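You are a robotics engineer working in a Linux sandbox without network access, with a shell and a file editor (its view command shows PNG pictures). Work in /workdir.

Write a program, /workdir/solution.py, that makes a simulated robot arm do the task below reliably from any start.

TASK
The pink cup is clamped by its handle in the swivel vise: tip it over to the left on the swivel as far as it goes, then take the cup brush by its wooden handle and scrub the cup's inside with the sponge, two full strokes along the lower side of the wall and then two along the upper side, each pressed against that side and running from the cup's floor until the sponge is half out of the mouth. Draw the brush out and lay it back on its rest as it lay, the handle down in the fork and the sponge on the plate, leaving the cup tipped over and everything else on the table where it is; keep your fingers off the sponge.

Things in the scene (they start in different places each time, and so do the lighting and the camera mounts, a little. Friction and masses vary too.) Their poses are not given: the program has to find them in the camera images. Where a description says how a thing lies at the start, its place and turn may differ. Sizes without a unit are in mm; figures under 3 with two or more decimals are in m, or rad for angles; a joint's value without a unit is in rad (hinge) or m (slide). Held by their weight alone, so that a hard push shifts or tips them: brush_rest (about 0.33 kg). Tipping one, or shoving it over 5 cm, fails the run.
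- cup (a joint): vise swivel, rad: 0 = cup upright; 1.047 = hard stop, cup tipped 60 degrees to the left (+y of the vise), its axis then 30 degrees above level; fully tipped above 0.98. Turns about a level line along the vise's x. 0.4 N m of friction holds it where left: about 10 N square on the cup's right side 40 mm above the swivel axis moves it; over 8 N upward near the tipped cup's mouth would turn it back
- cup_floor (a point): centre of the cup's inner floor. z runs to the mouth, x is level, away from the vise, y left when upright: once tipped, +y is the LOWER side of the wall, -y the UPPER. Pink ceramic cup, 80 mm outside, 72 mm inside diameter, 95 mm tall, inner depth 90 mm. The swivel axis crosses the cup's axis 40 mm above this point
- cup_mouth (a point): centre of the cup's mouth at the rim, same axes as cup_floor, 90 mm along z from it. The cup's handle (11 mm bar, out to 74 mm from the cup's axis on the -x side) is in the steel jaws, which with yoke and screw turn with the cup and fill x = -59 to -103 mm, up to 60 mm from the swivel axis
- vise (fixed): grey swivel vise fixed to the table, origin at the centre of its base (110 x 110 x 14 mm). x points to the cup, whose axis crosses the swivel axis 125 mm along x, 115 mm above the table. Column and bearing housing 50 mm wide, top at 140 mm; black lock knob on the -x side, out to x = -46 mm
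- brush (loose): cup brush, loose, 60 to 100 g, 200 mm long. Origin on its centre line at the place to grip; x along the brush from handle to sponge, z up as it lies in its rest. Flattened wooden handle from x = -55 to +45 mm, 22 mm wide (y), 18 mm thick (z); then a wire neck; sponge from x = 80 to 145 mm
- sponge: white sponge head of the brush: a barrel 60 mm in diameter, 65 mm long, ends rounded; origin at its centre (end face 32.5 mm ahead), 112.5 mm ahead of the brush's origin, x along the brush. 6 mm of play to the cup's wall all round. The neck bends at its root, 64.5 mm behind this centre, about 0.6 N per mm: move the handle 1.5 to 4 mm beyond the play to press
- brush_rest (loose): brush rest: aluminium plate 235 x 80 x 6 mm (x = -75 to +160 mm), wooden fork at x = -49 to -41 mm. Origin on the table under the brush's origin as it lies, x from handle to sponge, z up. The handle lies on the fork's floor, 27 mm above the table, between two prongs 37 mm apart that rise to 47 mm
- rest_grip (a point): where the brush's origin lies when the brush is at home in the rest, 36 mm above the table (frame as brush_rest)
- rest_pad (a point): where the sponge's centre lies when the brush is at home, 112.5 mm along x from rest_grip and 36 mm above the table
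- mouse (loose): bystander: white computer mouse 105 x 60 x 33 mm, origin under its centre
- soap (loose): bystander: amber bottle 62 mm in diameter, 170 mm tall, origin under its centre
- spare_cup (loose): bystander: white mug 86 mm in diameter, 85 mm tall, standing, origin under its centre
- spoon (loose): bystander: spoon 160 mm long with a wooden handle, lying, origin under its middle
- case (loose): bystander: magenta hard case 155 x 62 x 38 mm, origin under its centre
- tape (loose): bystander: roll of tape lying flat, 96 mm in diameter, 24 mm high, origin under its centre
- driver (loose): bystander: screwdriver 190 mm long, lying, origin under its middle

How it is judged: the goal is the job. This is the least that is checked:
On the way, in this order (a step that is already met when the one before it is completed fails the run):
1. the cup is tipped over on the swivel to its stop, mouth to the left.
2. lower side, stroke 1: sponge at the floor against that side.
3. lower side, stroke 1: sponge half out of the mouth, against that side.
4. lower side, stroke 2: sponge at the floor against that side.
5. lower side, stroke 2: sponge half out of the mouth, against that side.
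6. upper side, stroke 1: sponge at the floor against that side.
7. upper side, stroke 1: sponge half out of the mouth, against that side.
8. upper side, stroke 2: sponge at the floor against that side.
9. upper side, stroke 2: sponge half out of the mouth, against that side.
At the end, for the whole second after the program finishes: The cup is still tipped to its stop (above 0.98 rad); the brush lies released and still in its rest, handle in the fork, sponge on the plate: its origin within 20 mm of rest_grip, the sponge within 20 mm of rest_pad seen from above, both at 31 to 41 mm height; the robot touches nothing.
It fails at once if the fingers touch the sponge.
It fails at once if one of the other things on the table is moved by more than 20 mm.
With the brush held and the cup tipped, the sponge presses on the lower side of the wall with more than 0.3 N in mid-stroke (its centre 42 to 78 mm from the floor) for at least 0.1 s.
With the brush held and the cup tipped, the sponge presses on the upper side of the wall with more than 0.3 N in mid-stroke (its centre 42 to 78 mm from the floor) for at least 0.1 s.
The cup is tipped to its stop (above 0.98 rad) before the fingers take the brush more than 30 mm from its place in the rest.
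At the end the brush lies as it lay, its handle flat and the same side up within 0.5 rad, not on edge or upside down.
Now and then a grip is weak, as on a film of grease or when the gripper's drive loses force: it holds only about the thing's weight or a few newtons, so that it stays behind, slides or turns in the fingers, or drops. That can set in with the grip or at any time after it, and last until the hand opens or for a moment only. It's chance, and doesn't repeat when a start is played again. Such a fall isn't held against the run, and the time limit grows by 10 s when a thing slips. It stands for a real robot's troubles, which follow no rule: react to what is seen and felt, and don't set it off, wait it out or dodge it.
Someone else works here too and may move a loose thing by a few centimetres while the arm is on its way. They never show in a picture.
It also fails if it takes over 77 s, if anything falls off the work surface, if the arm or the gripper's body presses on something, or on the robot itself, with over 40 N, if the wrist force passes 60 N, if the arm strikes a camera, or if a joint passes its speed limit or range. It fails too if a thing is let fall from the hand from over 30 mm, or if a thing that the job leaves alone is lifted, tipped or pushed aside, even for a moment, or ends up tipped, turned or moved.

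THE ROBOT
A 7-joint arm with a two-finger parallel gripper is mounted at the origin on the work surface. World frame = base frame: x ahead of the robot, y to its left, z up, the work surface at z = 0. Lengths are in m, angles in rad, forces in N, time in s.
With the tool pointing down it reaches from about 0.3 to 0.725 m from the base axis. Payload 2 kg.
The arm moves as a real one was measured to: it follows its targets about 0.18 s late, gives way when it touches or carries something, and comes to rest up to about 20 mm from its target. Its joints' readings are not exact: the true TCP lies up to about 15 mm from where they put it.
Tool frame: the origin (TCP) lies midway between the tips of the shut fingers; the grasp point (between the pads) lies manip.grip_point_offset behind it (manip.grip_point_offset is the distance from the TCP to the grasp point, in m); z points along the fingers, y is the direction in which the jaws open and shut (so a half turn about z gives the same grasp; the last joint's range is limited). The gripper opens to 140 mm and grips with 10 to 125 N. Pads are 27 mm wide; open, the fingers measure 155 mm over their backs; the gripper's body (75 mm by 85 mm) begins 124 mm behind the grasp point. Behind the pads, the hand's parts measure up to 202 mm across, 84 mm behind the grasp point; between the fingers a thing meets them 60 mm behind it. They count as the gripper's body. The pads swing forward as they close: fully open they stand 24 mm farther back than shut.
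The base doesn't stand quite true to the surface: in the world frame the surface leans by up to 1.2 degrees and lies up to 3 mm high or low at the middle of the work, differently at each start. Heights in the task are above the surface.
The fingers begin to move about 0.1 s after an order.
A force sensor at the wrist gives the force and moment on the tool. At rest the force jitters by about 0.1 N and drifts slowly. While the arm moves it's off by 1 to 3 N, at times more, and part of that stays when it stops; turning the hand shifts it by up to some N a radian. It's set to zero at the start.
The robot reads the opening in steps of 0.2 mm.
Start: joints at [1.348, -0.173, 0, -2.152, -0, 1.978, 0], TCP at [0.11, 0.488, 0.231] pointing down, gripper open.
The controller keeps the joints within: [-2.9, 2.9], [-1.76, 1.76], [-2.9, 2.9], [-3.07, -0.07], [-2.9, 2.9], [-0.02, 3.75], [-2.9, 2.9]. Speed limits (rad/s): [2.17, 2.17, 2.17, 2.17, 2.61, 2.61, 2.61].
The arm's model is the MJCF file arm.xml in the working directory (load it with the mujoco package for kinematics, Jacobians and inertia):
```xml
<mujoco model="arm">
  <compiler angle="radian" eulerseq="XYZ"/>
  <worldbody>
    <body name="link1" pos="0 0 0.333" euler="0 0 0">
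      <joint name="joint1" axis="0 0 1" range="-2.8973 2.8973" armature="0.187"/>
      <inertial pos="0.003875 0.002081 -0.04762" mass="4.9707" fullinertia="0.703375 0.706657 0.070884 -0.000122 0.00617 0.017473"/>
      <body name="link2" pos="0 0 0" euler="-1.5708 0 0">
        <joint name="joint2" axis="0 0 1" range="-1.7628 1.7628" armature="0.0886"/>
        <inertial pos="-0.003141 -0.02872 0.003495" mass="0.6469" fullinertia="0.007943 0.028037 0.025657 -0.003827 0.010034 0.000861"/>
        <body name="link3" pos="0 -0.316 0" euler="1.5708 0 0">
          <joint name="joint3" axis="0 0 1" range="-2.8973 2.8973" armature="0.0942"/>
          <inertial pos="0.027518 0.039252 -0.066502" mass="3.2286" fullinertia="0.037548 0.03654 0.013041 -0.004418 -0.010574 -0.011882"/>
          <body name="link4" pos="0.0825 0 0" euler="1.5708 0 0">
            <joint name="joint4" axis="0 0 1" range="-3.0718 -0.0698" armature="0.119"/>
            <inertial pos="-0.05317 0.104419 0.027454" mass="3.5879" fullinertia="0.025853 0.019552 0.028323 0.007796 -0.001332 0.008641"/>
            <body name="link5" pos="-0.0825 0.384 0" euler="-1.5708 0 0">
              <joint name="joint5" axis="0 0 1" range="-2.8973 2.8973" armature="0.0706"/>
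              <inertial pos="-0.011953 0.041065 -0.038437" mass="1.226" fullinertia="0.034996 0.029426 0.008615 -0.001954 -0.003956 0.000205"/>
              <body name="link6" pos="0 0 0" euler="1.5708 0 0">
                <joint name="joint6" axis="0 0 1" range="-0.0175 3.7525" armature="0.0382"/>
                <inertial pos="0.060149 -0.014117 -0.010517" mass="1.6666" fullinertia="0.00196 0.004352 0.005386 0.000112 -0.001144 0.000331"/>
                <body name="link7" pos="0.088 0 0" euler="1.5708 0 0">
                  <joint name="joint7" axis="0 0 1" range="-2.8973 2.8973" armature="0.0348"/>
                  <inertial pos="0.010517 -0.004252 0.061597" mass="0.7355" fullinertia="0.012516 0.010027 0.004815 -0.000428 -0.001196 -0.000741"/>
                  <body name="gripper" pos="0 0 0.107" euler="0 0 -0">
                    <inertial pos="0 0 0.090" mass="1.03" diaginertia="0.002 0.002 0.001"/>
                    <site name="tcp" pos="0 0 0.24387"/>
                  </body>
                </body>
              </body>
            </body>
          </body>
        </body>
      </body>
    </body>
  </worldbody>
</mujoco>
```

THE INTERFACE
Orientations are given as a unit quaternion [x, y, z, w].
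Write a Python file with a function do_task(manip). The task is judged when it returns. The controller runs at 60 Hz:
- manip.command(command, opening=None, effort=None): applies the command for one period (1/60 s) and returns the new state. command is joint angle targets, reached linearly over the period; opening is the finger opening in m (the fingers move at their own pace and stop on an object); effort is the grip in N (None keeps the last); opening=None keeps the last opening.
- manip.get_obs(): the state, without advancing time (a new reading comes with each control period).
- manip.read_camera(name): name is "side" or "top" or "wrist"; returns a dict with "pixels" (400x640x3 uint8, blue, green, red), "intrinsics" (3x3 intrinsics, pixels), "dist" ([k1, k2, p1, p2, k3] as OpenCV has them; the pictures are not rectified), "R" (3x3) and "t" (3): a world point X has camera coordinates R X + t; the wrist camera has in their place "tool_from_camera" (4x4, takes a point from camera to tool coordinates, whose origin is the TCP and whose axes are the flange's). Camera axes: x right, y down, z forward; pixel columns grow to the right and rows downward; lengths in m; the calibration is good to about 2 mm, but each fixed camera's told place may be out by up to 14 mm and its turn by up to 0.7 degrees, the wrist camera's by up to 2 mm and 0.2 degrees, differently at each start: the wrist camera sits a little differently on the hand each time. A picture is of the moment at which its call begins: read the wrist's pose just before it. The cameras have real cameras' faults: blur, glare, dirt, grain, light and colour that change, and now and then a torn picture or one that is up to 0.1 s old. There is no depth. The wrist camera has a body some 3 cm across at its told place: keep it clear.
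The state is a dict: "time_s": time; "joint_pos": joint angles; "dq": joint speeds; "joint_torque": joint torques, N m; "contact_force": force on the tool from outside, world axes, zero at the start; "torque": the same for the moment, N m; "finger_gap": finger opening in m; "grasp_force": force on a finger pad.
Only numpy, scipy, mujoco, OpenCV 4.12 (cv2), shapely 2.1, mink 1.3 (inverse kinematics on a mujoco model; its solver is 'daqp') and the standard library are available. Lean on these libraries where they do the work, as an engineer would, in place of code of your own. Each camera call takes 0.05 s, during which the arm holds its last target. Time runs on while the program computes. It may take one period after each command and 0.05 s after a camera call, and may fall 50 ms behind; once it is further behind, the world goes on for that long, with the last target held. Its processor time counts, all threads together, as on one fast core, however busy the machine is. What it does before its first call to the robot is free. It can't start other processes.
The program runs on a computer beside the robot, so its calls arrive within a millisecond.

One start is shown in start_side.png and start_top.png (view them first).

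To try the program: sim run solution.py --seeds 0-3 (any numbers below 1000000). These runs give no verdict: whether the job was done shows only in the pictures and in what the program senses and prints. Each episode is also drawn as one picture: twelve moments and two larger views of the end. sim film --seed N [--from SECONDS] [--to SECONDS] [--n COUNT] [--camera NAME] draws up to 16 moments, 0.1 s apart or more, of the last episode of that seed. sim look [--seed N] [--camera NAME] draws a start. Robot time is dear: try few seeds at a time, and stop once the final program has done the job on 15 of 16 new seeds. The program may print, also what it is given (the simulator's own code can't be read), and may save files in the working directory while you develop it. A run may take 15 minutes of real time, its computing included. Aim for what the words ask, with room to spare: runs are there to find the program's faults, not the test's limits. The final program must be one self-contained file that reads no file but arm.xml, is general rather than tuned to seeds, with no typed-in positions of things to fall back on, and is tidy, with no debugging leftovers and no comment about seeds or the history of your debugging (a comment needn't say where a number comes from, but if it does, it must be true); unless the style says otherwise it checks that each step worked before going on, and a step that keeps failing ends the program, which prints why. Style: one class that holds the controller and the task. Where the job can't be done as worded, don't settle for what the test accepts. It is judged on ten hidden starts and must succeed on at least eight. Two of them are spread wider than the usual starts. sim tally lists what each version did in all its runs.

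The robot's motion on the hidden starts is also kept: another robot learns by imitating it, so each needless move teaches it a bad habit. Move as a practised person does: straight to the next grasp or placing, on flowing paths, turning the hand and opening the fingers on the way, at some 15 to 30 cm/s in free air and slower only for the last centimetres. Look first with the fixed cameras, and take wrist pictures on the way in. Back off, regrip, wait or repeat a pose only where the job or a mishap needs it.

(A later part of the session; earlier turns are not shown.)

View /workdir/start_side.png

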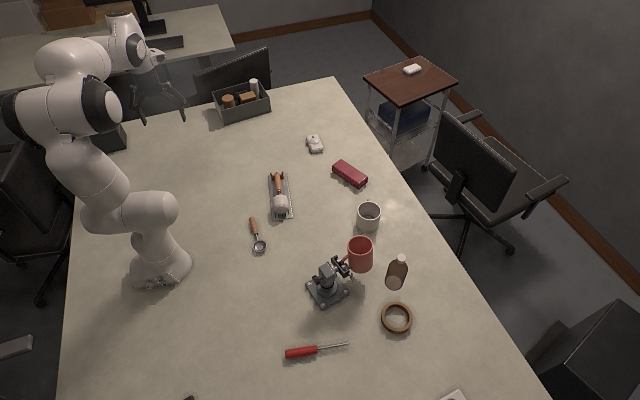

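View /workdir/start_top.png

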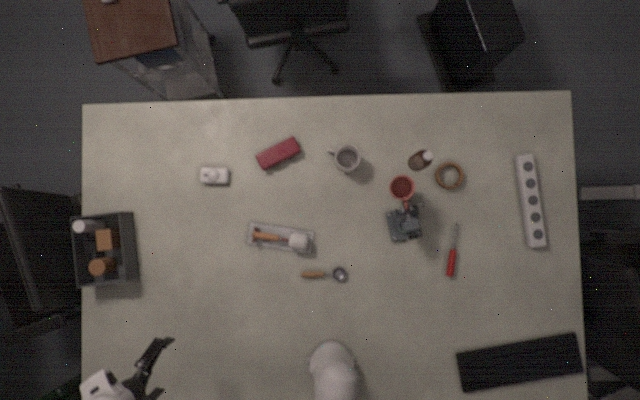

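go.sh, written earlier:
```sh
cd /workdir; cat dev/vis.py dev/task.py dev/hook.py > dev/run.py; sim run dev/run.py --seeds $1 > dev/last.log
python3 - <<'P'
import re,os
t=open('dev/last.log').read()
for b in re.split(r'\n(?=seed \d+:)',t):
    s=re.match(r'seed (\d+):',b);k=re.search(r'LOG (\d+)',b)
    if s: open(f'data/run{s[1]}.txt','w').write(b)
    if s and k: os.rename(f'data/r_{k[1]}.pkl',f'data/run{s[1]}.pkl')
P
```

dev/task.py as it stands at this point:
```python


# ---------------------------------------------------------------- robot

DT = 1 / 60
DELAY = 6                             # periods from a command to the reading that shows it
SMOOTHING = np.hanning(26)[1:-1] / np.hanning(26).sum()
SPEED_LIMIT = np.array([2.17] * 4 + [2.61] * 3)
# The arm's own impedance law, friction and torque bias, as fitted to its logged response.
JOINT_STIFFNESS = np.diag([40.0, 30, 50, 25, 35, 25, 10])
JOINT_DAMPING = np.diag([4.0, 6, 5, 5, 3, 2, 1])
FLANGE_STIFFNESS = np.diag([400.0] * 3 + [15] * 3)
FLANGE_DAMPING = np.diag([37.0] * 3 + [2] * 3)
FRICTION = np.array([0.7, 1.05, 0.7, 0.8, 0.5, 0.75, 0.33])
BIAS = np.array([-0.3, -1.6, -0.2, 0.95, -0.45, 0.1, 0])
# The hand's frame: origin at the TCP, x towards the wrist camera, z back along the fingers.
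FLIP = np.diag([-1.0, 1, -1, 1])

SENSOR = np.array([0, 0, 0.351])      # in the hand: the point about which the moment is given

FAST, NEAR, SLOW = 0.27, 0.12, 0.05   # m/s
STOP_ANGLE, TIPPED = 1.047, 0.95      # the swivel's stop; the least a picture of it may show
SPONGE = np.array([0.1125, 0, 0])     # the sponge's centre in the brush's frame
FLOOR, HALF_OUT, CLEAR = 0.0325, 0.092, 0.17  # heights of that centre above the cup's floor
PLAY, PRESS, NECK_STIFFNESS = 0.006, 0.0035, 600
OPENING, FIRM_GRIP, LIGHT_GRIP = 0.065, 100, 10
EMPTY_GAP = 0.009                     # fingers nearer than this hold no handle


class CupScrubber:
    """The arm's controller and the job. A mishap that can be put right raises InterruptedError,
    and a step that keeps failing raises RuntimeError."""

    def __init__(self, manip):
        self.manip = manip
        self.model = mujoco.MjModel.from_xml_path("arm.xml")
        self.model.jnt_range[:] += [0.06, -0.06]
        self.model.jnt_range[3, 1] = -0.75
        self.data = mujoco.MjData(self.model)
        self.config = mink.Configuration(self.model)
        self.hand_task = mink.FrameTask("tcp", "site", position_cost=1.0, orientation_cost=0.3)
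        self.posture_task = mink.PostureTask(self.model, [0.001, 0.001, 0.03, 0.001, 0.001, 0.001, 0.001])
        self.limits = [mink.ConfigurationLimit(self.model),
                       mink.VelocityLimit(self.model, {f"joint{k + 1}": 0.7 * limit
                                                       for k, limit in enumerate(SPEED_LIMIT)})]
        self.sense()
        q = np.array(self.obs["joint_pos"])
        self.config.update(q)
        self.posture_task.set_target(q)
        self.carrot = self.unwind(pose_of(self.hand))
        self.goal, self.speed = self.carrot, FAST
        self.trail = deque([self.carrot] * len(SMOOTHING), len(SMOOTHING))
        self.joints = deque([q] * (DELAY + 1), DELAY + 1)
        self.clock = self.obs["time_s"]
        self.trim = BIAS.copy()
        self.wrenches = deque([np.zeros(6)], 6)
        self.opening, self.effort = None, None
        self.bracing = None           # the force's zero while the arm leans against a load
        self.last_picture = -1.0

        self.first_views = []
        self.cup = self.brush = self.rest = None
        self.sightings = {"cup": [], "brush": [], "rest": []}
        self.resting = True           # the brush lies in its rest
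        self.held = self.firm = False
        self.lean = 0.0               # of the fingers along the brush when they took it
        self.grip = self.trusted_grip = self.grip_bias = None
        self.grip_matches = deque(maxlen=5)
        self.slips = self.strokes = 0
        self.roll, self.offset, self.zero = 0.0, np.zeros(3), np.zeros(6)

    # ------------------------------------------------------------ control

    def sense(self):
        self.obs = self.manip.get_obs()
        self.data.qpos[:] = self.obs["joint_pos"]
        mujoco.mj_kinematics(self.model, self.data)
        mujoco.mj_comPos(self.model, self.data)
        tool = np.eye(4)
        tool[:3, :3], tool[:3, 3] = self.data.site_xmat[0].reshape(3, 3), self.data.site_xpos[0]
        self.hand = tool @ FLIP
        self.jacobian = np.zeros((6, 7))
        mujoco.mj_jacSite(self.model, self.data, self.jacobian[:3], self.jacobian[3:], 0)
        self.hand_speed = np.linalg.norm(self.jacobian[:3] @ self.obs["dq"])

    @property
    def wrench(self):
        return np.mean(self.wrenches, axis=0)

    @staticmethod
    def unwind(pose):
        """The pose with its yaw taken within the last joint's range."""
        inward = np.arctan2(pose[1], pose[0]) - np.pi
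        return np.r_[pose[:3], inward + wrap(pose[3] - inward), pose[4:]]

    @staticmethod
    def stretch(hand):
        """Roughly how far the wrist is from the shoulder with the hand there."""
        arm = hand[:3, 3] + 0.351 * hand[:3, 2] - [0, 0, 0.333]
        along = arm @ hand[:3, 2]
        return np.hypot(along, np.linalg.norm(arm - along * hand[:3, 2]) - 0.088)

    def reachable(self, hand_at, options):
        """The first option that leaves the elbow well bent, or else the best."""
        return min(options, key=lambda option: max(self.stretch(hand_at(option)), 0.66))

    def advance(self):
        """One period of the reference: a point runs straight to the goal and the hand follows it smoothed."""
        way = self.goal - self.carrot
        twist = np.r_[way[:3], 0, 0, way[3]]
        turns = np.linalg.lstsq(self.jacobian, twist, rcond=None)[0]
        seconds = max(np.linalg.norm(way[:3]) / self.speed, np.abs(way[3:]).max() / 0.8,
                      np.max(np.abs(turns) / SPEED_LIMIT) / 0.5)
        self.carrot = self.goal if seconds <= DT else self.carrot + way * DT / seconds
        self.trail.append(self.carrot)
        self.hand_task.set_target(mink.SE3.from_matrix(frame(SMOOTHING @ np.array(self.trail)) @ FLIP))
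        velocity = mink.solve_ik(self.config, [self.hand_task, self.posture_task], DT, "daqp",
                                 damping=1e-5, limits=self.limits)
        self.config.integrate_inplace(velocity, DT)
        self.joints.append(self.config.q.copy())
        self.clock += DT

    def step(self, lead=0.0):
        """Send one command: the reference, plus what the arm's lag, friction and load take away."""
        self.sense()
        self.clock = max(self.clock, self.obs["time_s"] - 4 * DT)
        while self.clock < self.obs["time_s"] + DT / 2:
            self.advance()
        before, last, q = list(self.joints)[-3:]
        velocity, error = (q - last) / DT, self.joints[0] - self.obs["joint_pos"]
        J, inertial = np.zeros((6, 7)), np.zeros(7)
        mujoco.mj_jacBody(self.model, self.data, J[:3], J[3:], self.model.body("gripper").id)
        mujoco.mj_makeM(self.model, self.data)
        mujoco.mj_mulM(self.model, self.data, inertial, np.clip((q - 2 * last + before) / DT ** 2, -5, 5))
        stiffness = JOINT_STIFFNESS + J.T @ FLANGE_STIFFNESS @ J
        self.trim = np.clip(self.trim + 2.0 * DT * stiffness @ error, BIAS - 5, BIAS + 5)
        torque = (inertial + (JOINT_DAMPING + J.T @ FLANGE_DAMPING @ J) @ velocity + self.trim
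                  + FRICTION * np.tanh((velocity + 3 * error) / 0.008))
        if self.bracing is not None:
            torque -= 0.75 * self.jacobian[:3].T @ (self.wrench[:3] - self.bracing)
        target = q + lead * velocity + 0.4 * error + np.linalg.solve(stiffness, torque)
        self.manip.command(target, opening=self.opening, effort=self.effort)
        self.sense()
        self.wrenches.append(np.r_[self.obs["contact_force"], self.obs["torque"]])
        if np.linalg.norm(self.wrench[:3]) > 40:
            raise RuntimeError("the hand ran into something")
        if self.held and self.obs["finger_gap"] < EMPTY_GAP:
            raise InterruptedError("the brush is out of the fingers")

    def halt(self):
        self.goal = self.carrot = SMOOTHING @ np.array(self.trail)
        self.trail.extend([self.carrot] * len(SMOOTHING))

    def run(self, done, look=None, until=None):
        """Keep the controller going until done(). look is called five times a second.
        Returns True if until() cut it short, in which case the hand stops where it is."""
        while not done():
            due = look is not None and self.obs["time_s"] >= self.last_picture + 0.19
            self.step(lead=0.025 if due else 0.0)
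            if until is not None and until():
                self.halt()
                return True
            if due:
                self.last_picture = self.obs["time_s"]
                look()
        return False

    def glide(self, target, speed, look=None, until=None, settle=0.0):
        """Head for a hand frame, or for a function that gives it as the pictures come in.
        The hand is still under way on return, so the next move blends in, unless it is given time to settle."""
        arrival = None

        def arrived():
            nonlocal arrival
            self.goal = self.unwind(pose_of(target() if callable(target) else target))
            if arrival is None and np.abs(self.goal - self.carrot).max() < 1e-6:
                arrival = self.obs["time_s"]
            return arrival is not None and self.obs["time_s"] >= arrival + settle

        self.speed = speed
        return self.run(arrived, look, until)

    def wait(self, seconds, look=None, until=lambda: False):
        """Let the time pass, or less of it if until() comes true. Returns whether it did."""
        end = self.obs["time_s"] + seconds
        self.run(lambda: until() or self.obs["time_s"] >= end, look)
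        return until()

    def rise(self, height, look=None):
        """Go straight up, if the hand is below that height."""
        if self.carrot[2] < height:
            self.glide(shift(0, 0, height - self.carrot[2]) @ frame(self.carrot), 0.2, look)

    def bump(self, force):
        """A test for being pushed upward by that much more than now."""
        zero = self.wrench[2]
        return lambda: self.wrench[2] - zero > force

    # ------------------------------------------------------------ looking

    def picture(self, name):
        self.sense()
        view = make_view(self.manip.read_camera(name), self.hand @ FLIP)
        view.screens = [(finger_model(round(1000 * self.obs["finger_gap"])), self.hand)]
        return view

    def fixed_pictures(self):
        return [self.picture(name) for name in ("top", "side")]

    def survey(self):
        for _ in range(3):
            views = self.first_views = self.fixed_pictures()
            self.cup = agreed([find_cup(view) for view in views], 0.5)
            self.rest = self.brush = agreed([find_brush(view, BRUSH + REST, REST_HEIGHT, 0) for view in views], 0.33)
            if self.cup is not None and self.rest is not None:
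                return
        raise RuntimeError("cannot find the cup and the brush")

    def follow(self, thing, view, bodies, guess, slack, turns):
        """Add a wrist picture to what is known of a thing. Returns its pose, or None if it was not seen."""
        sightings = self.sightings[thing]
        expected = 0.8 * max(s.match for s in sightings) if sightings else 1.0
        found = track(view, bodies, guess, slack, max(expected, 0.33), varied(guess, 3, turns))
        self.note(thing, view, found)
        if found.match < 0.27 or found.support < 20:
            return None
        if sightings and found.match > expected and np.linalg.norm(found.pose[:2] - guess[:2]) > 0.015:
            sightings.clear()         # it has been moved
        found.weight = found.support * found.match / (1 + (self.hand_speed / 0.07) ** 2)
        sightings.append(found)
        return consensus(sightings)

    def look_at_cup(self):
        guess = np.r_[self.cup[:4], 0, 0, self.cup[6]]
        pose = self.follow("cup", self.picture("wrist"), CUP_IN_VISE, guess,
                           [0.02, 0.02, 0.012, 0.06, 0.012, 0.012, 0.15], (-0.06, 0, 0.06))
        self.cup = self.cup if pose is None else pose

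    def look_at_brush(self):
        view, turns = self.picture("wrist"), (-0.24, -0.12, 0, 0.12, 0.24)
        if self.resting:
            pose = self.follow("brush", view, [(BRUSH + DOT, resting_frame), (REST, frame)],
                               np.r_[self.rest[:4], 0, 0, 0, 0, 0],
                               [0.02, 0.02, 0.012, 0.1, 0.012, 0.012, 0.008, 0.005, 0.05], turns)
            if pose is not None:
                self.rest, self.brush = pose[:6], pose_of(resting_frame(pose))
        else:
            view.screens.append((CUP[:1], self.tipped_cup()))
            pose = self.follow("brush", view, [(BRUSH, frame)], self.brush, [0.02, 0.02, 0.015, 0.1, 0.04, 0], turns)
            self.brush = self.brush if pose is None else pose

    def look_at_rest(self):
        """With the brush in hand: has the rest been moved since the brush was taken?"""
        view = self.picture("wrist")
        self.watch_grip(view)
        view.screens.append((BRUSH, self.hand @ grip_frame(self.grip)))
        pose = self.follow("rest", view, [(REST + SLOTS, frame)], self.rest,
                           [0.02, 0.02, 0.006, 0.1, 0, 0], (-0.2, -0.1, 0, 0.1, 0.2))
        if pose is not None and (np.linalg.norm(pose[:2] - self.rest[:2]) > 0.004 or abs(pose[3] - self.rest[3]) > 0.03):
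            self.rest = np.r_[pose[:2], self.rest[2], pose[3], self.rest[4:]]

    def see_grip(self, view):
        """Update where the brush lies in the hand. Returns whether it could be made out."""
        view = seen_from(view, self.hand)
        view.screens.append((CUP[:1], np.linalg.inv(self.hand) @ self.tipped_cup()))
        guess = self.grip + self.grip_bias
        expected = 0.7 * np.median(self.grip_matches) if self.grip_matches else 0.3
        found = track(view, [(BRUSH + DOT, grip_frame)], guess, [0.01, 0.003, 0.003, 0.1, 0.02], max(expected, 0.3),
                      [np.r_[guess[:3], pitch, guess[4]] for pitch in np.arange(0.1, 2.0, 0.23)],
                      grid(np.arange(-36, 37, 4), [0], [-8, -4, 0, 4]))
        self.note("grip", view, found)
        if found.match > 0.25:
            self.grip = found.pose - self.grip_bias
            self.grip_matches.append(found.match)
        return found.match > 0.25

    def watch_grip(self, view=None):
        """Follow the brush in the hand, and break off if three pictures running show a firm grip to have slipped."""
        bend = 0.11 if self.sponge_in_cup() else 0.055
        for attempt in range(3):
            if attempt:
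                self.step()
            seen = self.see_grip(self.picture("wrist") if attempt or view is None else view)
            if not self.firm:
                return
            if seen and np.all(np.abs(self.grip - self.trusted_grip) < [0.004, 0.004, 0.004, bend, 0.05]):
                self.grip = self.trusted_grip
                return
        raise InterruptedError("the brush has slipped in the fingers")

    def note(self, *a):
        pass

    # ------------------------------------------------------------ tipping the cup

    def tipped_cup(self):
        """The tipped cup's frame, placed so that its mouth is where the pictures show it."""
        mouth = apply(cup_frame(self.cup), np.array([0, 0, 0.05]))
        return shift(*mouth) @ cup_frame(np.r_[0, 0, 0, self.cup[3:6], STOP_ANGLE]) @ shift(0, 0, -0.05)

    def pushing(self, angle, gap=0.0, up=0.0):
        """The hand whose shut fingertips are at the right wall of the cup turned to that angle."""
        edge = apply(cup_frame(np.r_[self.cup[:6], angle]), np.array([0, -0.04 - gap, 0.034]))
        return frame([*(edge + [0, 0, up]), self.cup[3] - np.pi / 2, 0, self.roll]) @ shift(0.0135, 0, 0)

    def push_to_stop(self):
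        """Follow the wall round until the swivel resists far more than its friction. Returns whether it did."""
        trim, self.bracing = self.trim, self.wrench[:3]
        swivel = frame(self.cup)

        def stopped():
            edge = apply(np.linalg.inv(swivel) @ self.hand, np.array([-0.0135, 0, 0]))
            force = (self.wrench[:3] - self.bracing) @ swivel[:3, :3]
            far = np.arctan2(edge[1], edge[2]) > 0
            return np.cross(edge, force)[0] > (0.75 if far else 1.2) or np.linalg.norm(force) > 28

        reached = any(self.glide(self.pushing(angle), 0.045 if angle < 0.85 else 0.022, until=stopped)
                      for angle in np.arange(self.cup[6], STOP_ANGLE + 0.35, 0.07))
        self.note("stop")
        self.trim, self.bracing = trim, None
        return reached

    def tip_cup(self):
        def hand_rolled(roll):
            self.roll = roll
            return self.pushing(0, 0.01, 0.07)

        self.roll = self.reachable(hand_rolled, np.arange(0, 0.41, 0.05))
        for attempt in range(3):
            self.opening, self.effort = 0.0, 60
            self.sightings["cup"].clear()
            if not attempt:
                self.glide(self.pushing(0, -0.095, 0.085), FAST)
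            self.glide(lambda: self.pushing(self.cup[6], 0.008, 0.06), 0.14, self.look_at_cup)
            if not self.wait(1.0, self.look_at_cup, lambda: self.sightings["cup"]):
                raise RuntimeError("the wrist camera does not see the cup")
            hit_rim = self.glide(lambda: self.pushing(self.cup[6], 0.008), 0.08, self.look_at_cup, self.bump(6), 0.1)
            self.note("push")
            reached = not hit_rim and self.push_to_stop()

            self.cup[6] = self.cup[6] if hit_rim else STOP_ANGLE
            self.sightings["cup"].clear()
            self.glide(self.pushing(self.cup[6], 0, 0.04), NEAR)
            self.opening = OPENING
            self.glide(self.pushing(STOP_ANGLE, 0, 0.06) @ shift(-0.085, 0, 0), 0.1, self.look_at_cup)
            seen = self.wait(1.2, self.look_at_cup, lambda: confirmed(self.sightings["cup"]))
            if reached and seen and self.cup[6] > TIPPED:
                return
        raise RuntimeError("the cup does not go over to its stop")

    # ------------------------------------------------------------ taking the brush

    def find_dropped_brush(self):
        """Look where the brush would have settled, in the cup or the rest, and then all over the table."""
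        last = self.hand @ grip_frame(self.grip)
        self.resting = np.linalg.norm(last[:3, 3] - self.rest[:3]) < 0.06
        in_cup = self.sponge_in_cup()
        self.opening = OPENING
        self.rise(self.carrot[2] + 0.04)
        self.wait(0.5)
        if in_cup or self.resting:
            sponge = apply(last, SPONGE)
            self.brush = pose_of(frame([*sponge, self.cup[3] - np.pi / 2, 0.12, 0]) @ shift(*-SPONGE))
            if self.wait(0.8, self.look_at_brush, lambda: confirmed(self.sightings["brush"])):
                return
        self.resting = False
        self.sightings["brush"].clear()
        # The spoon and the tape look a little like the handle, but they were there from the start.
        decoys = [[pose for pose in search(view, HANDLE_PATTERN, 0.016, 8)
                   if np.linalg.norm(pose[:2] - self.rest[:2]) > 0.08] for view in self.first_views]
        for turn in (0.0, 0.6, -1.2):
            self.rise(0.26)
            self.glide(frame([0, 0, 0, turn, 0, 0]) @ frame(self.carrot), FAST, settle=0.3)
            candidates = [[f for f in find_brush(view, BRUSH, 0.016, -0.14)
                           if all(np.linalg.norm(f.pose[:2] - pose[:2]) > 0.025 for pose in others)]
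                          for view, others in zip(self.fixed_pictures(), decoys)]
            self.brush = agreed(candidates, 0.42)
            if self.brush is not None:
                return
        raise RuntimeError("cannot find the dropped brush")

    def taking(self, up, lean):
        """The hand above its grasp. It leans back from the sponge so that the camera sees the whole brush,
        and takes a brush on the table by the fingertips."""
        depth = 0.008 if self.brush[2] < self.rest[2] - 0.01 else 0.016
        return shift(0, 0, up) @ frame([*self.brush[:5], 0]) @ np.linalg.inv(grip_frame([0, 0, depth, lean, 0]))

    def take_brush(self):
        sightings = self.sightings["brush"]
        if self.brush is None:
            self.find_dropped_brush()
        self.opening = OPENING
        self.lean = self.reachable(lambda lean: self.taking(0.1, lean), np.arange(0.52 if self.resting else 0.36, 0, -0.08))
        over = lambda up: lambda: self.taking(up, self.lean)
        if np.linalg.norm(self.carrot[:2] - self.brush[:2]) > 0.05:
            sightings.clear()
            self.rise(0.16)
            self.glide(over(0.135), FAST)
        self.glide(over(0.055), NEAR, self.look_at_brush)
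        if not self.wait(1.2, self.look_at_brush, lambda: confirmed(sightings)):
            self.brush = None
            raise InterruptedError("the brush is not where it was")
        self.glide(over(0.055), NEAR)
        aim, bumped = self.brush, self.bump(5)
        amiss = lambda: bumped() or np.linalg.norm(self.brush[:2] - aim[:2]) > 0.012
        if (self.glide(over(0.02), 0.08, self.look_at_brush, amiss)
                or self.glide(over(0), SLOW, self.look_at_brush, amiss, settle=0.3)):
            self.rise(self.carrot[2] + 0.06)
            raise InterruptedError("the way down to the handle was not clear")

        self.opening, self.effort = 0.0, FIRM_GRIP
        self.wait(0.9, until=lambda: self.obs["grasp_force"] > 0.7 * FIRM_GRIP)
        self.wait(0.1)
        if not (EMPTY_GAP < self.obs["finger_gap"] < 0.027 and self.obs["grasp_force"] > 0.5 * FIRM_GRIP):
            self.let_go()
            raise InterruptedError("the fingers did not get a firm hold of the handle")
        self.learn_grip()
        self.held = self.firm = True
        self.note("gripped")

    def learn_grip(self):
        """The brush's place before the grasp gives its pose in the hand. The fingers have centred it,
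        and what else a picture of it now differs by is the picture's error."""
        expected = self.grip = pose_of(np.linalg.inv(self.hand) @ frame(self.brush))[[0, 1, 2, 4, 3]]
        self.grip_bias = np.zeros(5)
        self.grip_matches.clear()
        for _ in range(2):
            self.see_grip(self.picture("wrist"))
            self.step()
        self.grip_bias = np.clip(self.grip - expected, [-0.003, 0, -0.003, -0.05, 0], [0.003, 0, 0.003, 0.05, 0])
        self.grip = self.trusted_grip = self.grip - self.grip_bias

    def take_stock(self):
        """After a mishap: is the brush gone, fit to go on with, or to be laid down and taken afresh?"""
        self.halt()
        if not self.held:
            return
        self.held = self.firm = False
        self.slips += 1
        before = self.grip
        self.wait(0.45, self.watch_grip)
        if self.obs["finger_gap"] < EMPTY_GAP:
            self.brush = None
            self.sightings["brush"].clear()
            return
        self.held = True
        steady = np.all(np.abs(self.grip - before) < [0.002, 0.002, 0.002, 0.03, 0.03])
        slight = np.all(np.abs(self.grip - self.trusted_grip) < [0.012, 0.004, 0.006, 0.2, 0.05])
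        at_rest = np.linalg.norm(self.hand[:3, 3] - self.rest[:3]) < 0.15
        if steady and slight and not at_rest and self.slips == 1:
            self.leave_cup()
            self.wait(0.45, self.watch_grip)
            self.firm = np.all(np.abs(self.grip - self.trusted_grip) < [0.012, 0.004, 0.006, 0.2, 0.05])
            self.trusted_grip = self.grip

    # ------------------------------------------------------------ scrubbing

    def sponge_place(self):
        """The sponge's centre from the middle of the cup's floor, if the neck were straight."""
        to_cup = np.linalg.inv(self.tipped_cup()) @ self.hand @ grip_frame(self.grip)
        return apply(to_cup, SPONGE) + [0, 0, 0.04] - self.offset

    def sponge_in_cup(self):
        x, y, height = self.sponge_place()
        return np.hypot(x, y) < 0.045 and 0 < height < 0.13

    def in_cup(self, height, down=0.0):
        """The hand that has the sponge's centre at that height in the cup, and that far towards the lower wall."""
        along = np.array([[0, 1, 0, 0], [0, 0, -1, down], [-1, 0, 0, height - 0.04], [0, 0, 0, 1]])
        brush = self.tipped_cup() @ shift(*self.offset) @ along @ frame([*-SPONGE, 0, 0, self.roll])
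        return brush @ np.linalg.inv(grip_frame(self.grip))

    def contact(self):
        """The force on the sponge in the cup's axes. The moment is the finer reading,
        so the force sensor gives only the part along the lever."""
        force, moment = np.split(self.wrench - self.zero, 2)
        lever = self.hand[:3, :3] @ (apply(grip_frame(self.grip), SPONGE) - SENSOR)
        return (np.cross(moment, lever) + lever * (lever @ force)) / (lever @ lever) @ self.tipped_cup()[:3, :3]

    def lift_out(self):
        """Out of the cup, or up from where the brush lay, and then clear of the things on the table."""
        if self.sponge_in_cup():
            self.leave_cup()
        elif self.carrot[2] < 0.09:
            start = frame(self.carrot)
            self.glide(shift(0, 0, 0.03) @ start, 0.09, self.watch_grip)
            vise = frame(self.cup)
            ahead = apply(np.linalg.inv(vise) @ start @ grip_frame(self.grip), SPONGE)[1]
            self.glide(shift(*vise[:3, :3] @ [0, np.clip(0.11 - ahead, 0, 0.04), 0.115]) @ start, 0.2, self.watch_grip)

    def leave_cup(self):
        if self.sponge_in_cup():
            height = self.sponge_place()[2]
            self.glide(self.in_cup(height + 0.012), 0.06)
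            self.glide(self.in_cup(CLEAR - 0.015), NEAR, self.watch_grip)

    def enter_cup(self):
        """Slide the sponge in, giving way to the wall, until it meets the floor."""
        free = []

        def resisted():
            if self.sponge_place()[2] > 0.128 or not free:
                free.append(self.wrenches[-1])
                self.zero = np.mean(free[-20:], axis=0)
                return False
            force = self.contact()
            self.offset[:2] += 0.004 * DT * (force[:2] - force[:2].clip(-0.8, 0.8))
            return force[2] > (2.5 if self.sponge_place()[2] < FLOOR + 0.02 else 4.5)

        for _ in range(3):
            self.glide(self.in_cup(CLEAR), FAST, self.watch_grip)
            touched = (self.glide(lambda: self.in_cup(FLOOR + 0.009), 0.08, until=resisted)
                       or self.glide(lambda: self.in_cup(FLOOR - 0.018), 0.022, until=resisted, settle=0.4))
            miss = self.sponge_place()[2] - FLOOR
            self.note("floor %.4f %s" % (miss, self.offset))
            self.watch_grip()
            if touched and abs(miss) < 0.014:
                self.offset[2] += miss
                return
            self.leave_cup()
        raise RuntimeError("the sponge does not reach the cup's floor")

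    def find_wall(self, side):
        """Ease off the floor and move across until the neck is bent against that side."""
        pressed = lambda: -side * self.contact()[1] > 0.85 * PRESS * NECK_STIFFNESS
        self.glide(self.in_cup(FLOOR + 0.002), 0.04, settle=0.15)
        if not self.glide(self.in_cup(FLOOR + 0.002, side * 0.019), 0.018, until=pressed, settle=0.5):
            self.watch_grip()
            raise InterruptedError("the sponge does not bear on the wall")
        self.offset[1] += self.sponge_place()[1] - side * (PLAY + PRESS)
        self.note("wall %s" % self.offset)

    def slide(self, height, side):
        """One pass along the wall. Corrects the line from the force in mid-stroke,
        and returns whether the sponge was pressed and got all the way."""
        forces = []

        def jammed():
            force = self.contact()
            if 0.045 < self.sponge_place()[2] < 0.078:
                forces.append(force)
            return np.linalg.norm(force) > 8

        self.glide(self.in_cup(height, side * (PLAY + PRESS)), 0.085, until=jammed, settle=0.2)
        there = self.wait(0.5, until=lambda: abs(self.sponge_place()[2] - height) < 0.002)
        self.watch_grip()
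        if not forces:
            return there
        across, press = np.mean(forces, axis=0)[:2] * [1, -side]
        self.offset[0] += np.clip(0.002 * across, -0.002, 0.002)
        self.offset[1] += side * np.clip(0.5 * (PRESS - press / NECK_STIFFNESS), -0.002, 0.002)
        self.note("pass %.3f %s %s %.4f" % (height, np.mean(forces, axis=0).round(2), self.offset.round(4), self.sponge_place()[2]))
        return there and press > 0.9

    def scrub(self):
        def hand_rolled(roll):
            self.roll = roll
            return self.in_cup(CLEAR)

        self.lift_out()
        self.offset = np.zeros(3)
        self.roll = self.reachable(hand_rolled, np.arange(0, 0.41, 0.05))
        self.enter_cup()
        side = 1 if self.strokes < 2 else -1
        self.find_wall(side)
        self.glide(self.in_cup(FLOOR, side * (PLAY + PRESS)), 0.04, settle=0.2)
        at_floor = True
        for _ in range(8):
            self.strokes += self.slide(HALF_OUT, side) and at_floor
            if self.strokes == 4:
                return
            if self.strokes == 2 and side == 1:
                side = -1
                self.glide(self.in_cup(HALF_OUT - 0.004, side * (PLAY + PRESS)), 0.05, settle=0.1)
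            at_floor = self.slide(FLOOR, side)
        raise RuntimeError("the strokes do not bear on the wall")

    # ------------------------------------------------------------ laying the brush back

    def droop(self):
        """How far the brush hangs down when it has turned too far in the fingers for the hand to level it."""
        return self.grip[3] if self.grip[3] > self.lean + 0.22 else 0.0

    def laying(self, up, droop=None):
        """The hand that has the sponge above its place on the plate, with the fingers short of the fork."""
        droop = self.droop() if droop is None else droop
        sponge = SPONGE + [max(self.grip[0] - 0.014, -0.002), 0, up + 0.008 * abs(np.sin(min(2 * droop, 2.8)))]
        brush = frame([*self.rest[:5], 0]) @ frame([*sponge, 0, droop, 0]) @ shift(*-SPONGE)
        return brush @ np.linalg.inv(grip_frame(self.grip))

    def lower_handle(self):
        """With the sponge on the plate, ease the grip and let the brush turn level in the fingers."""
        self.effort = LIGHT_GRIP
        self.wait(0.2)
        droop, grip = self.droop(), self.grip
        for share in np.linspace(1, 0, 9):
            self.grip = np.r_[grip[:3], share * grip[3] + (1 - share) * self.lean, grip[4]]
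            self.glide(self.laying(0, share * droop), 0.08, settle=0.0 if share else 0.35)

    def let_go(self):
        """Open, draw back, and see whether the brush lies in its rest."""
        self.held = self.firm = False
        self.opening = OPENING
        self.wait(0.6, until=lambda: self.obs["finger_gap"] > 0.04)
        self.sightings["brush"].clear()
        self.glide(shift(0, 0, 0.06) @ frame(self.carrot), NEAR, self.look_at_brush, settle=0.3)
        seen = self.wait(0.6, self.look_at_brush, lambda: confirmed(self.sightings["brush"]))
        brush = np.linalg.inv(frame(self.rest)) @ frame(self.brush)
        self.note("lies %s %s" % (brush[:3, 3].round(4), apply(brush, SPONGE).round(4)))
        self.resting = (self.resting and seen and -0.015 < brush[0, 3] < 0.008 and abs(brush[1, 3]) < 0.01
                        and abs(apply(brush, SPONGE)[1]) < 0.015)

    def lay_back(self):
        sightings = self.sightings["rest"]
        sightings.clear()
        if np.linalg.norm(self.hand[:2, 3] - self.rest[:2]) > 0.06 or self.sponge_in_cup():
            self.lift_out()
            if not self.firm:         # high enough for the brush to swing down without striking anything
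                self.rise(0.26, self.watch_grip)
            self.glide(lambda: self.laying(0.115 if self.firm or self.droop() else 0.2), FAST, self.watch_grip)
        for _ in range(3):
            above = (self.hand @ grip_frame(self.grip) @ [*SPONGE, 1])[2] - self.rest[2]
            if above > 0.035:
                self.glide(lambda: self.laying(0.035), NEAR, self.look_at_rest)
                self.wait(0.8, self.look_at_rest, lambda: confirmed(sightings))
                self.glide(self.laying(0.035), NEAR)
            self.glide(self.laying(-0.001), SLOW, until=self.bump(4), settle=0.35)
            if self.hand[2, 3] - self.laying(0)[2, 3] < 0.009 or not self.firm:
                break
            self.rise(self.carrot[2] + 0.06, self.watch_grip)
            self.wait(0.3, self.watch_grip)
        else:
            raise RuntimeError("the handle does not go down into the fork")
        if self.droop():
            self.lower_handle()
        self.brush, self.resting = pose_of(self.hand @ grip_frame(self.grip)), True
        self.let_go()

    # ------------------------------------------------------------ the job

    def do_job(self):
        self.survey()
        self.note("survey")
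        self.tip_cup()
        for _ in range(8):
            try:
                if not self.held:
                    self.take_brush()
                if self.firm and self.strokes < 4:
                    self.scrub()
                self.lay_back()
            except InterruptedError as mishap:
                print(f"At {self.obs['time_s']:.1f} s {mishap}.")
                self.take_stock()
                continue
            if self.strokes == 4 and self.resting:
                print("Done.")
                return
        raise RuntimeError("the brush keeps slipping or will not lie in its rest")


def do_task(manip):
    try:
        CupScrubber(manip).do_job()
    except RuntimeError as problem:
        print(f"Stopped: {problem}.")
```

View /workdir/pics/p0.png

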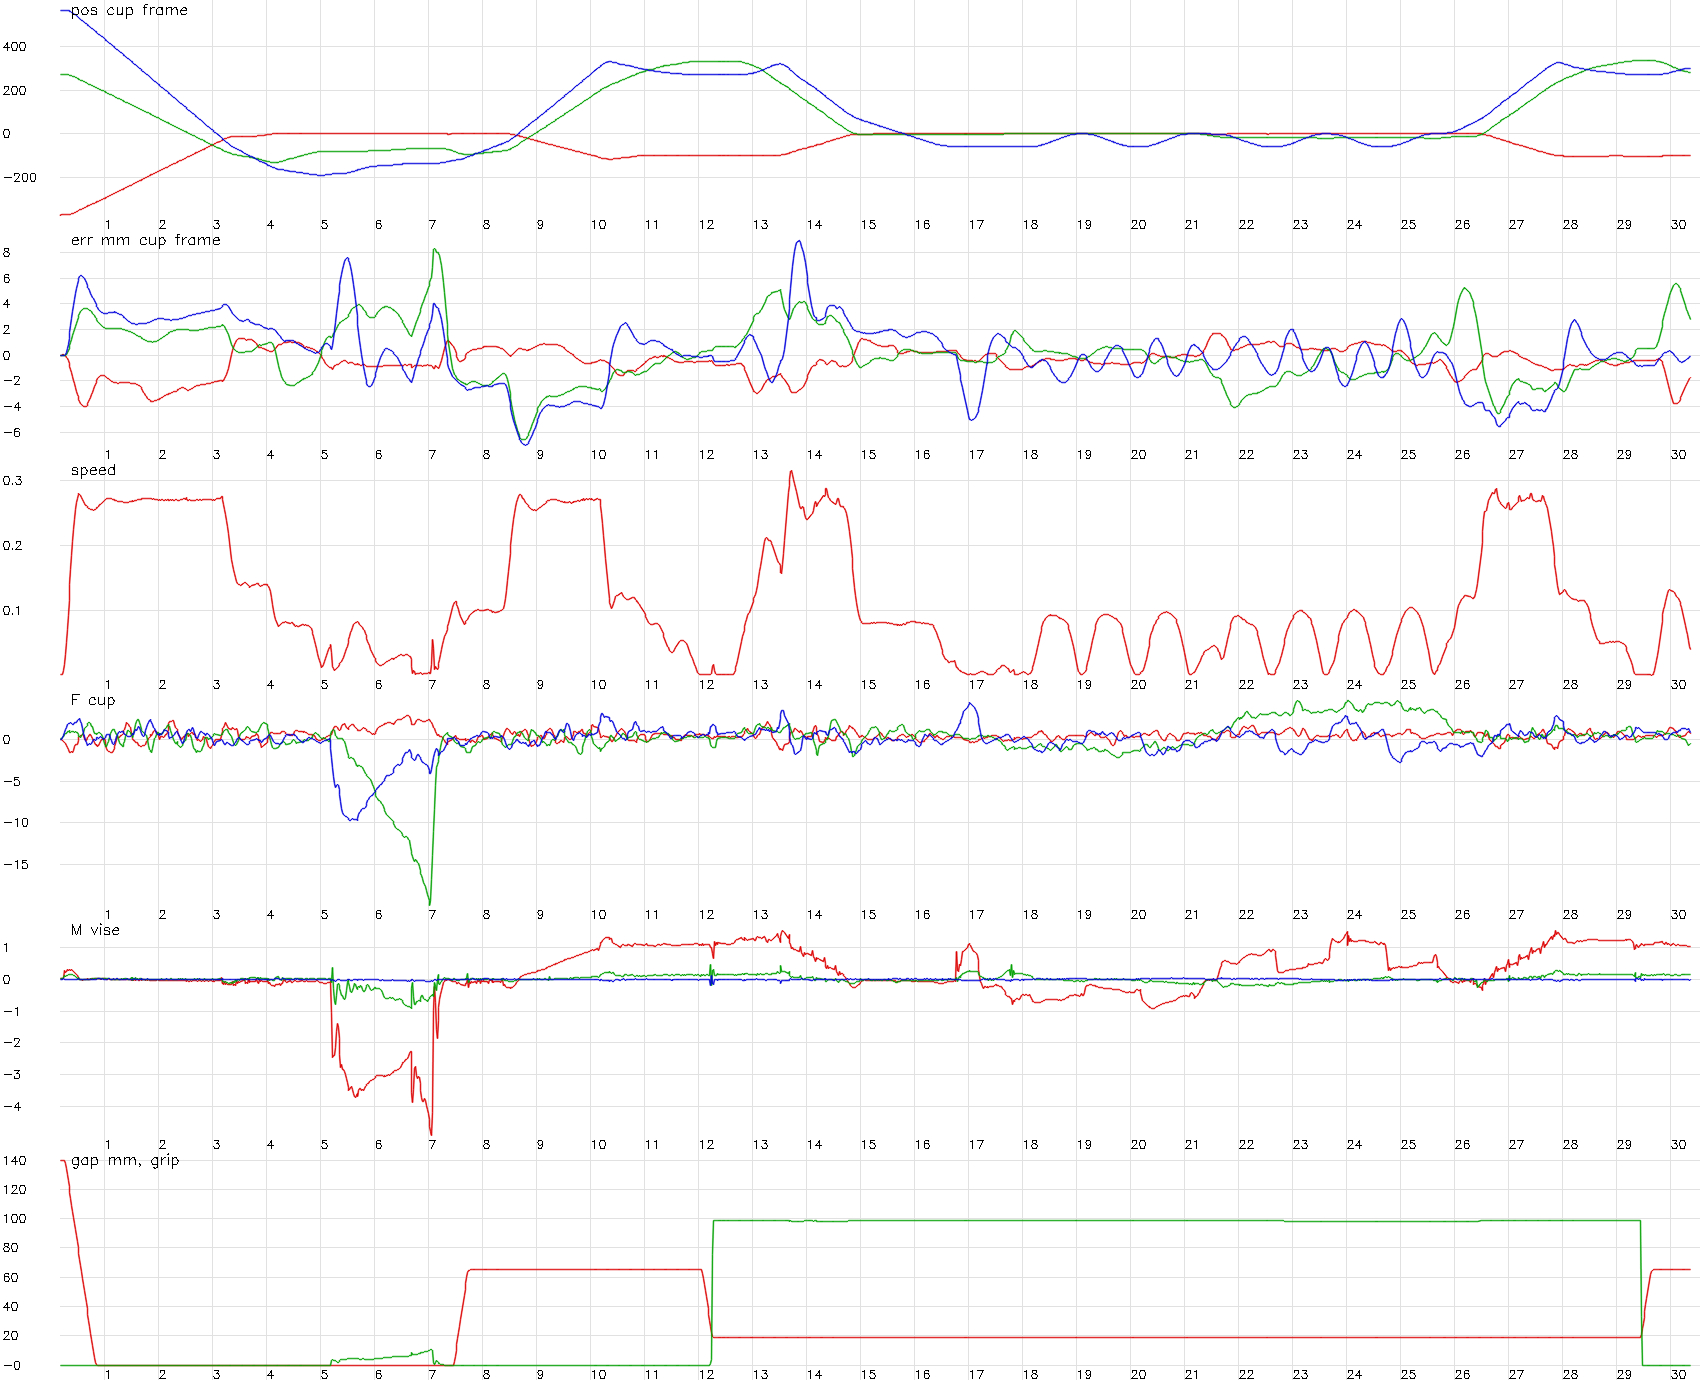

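```bash
cd /workdir; python3 - <<'E'
t=open('dev/task.py').read()
i=t.index('        """The tipped cup\'s frame, placed');j=t.index('    def pushing')
t=t[:i]+'        return cup_frame(np.r_[self.cup[:6], STOP_ANGLE])\n\n'+t[j:]
t=t.replace('''        bend = 0.11 if self.sponge_in_cup() else 0.055
''','''        # In the cup the neck bends, and deep inside it the sponge is out of sight.
        bend = (0.2 if self.sponge_place()[2] < 0.07 else 0.11) if self.sponge_in_cup() else 0.07
''')
t=t.replace('''        self.glide(self.in_cup(height, side * (PLAY + PRESS)), 0.085, until=jammed, settle=0.2)
        there = self.wait(0.5, until=lambda: abs(self.sponge_place()[2] - height) < 0.002)''','''        way = np.sign(height - self.sponge_place()[2])
        self.glide(self.in_cup(height + 0.0015 * way, side * (PLAY + PRESS)), 0.085, until=jammed, settle=0.2)
        there = self.wait(0.5, until=lambda: way * (height - self.sponge_place()[2]) < 0.002)''')
open('dev/task.py','w').write(t)
E
cat > dev/sum.sh <<'E'
grep -vE '^ +[0-9.]+ (cup|brush|grip|rest) \[|LOG|survey|drawn' /workdir/dev/last.log | awk '/pass/{printf "%s",$0; gsub(/.*/,""); print ""; next}1' | sed 's/  peaks.*limit)://' 
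E
bash dev/go.sh 2-7; bash dev/sum.sh
```

```text
seed 2: ran (31.18 s, 0.25 s of it while the program computed)
 {'wrist_N': 26.09, 'joint_speed': 0.64}
  printed:
    4.96 push
    6.81 stop
    12.16 gripped
    16.39 floor 0.0036 [ 0.         -0.00000079  0.        ]
    17.26 wall [ 0.         -0.00630031  0.00364967]
    18.54 pass 0.092 [-0.05 -1.62 -1.08] [-0.0001 -0.0059  0.0036] 0.0906
    19.56 pass 0.033 [-0.09 -2.25  1.12] [-0.0003 -0.006   0.0036] 0.0343
    20.56 pass 0.092 [ 0.01 -1.91 -1.44] [-0.0003 -0.0059  0.0036] 0.0905
    22.04 pass 0.033 [0.12 1.31 0.26] [-0.     -0.0065  0.0036] 0.0344
    23.02 pass 0.092 [ 0.06  2.45 -1.34] [ 0.0001 -0.0062  0.0036] 0.0901
    24.06 pass 0.033 [0.03 2.46 1.33] [ 0.0002 -0.0059  0.0036] 0.0341
    25.06 pass 0.092 [-0.02  3.55 -2.01] [ 0.0001 -0.0047  0.0036] 0.0907
    29.77 lies [0.0031 0.0025 0.    ] [ 0.1156 -0.0001 -0.    ]
    Done.
seed 3: ran (32.23 s, 0.22 s of it while the program computed)
 {'wrist_N': 19.46, 'joint_speed': 0.37}
  printed:
    4.95 push
    6.92 stop
    12.53 gripped
    17.13 floor 0.0037 [0.         0.00000377 0.        ]
    18.02 wall [ 0.         -0.00577535  0.00374017]
    19.28 pass 0.092 [-0.06 -1.46 -0.7 ] [-0.0001 -0.0052  0.0037] 0.0900
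    20.30 pass 0.033 [-0.11 -2.21  1.29] [-0.0004 -0.0053  0.0037] 0.0344
    21.30 pass 0.092 [ 0.15 -1.82 -0.9 ] [-0.0001 -0.0051  0.0037] 0.0904
    22.77 pass 0.033 [0.2  1.12 0.88] [ 0.0004 -0.0059  0.0037] 0.0340
    23.77 pass 0.092 [ 0.16  2.52 -1.32] [ 0.0007 -0.0056  0.0037] 0.0906
    24.78 pass 0.033 [0.11 2.92 1.63] [ 0.0009 -0.0049  0.0037] 0.0343
    25.78 pass 0.092 [ 0.04  2.84 -1.31] [ 0.001  -0.0043  0.0037] 0.0908
    30.87 lies [-0.      0.0018  0.    ] [ 0.1125  0.0003 -0.    ]
    Done.
seed 4: ran (30.9 s, 0.28 s of it while the program computed)
 {'wrist_N': 21.51, 'joint_speed': 0.41}
  printed:
    4.73 push
    6.65 stop
    11.83 gripped
    16.02 floor 0.0034 [ 0.         -0.00009632  0.        ]
    17.18 wall [ 0.         -0.00149934  0.00339938]
    18.47 pass 0.092 [ 0.01 -1.3  -0.78] [ 0.     -0.0008  0.0034] 0.0906
    19.45 pass 0.033 [-0.04 -1.52  0.74] [-0.0001 -0.0003  0.0034] 0.0342
    20.45 pass 0.092 [-0.01 -1.98 -0.8 ] [-0.0001 -0.0003  0.0034] 0.0907
    21.92 pass 0.033 [0.03 1.63 0.74] [-0.     -0.0006  0.0034] 0.0341
    22.90 pass 0.092 [ 0.07  2.8  -1.51] [ 0.0001 -0.0001  0.0034] 0.0902
    23.90 pass 0.033 [0.07 3.61 1.17] [0.0003 0.0012 0.0034] 0.0344
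    24.88 pass 0.092 [ 0.06  3.45 -1.87] [0.0004 0.0023 0.0034] 0.0903
    29.48 lies [-0.0024  0.002   0.    ] [ 0.1101  0.0019 -0.    ]
    Done.
seed 5: ran (19.4 s, 0.15 s of it while the program computed)
 {'wrist_N': 21.68, 'joint_speed': 0.55}
  printed:
    4.74 push
    6.76 stop
    11.88 gripped
    14.61 floor 0.0931 [ 0.         -0.00004955  0.        ]
    16.06 floor 0.0926 [ 0.         -0.00007349  0.        ]
    17.51 floor 0.0925 [ 0.         -0.00007492  0.        ]
    Stopped: the sponge does not reach the cup's floor
seed 6: ran (37.69 s, 0.29 s of it while the program computed)
 {'wrist_N': 21.52, 'joint_speed': 0.36}
  printed:
    4.90 push
    6.93 stop
    12.32 gripped
    At 13.1 s the brush has slipped in the fingers.
    16.07 lies [-0.0038  0.0004  0.    ] [0.1087 0.0017 0.    ]
    17.90 gripped
    22.35 floor 0.0031 [0. 0. 0.]
    23.58 wall [ 0.         -0.00103658  0.00309376]
    24.88 pass 0.092 [-0.   -1.52 -1.01] [-0.     -0.0006  0.0031] 0.0905
    25.90 pass 0.033 [ 0.01 -1.98  0.75] [ 0.     -0.0005  0.0031] 0.0343
    26.90 pass 0.092 [ 0.2  -1.42 -1.64] [0.0004 0.0001 0.0031] 0.0904
    28.38 pass 0.033 [0.26 1.6  0.18] [ 0.0009 -0.0003  0.0031] 0.0339
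    29.38 pass 0.092 [ 0.15  2.95 -1.74] [0.0012 0.0004 0.0031] 0.0904
    30.40 pass 0.033 [0.01 3.07 0.34] [0.0013 0.0012 0.0031] 0.0343
    31.40 pass 0.092 [ 0.    3.03 -1.69] [0.0013 0.002  0.0031] 0.0907
    36.23 lies [0.0007 0.0022 0.    ] [ 0.1132  0.0016 -0.    ]
    Done.
seed 7: ran (30.97 s, 0.2 s of it while the program computed)
 {'wrist_N': 22.86, 'joint_speed': 0.49}
  printed:
    4.97 push
    6.78 stop
    11.94 gripped
    16.24 floor 0.0014 [ 0.         -0.00036239  0.        ]
    17.11 wall [ 0.         -0.00503825  0.00140705]
    18.36 pass 0.092 [-0.02 -2.   -0.53] [-0.     -0.005   0.0014] 0.0907
    19.38 pass 0.033 [-0.04 -2.83  1.58] [-0.0001 -0.0056  0.0014] 0.0343
    20.38 pass 0.092 [-0.02 -2.44 -0.33] [-0.0002 -0.0059  0.0014] 0.0906
    21.84 pass 0.033 [0.07 1.93 1.19] [-0.     -0.006   0.0014] 0.0345
    22.82 pass 0.092 [ 0.06  2.48 -0.77] [ 0.0001 -0.0057  0.0014] 0.0905
    23.86 pass 0.033 [0.08 3.17 1.84] [ 0.0002 -0.0048  0.0014] 0.0340
    24.84 pass 0.092 [ 0.04  2.89 -0.95] [ 0.0003 -0.0041  0.0014] 0.0908
    29.59 lies [-0.0005  0.0025  0.    ] [ 0.1119  0.0006 -0.    ]
    Done.
6 run
```

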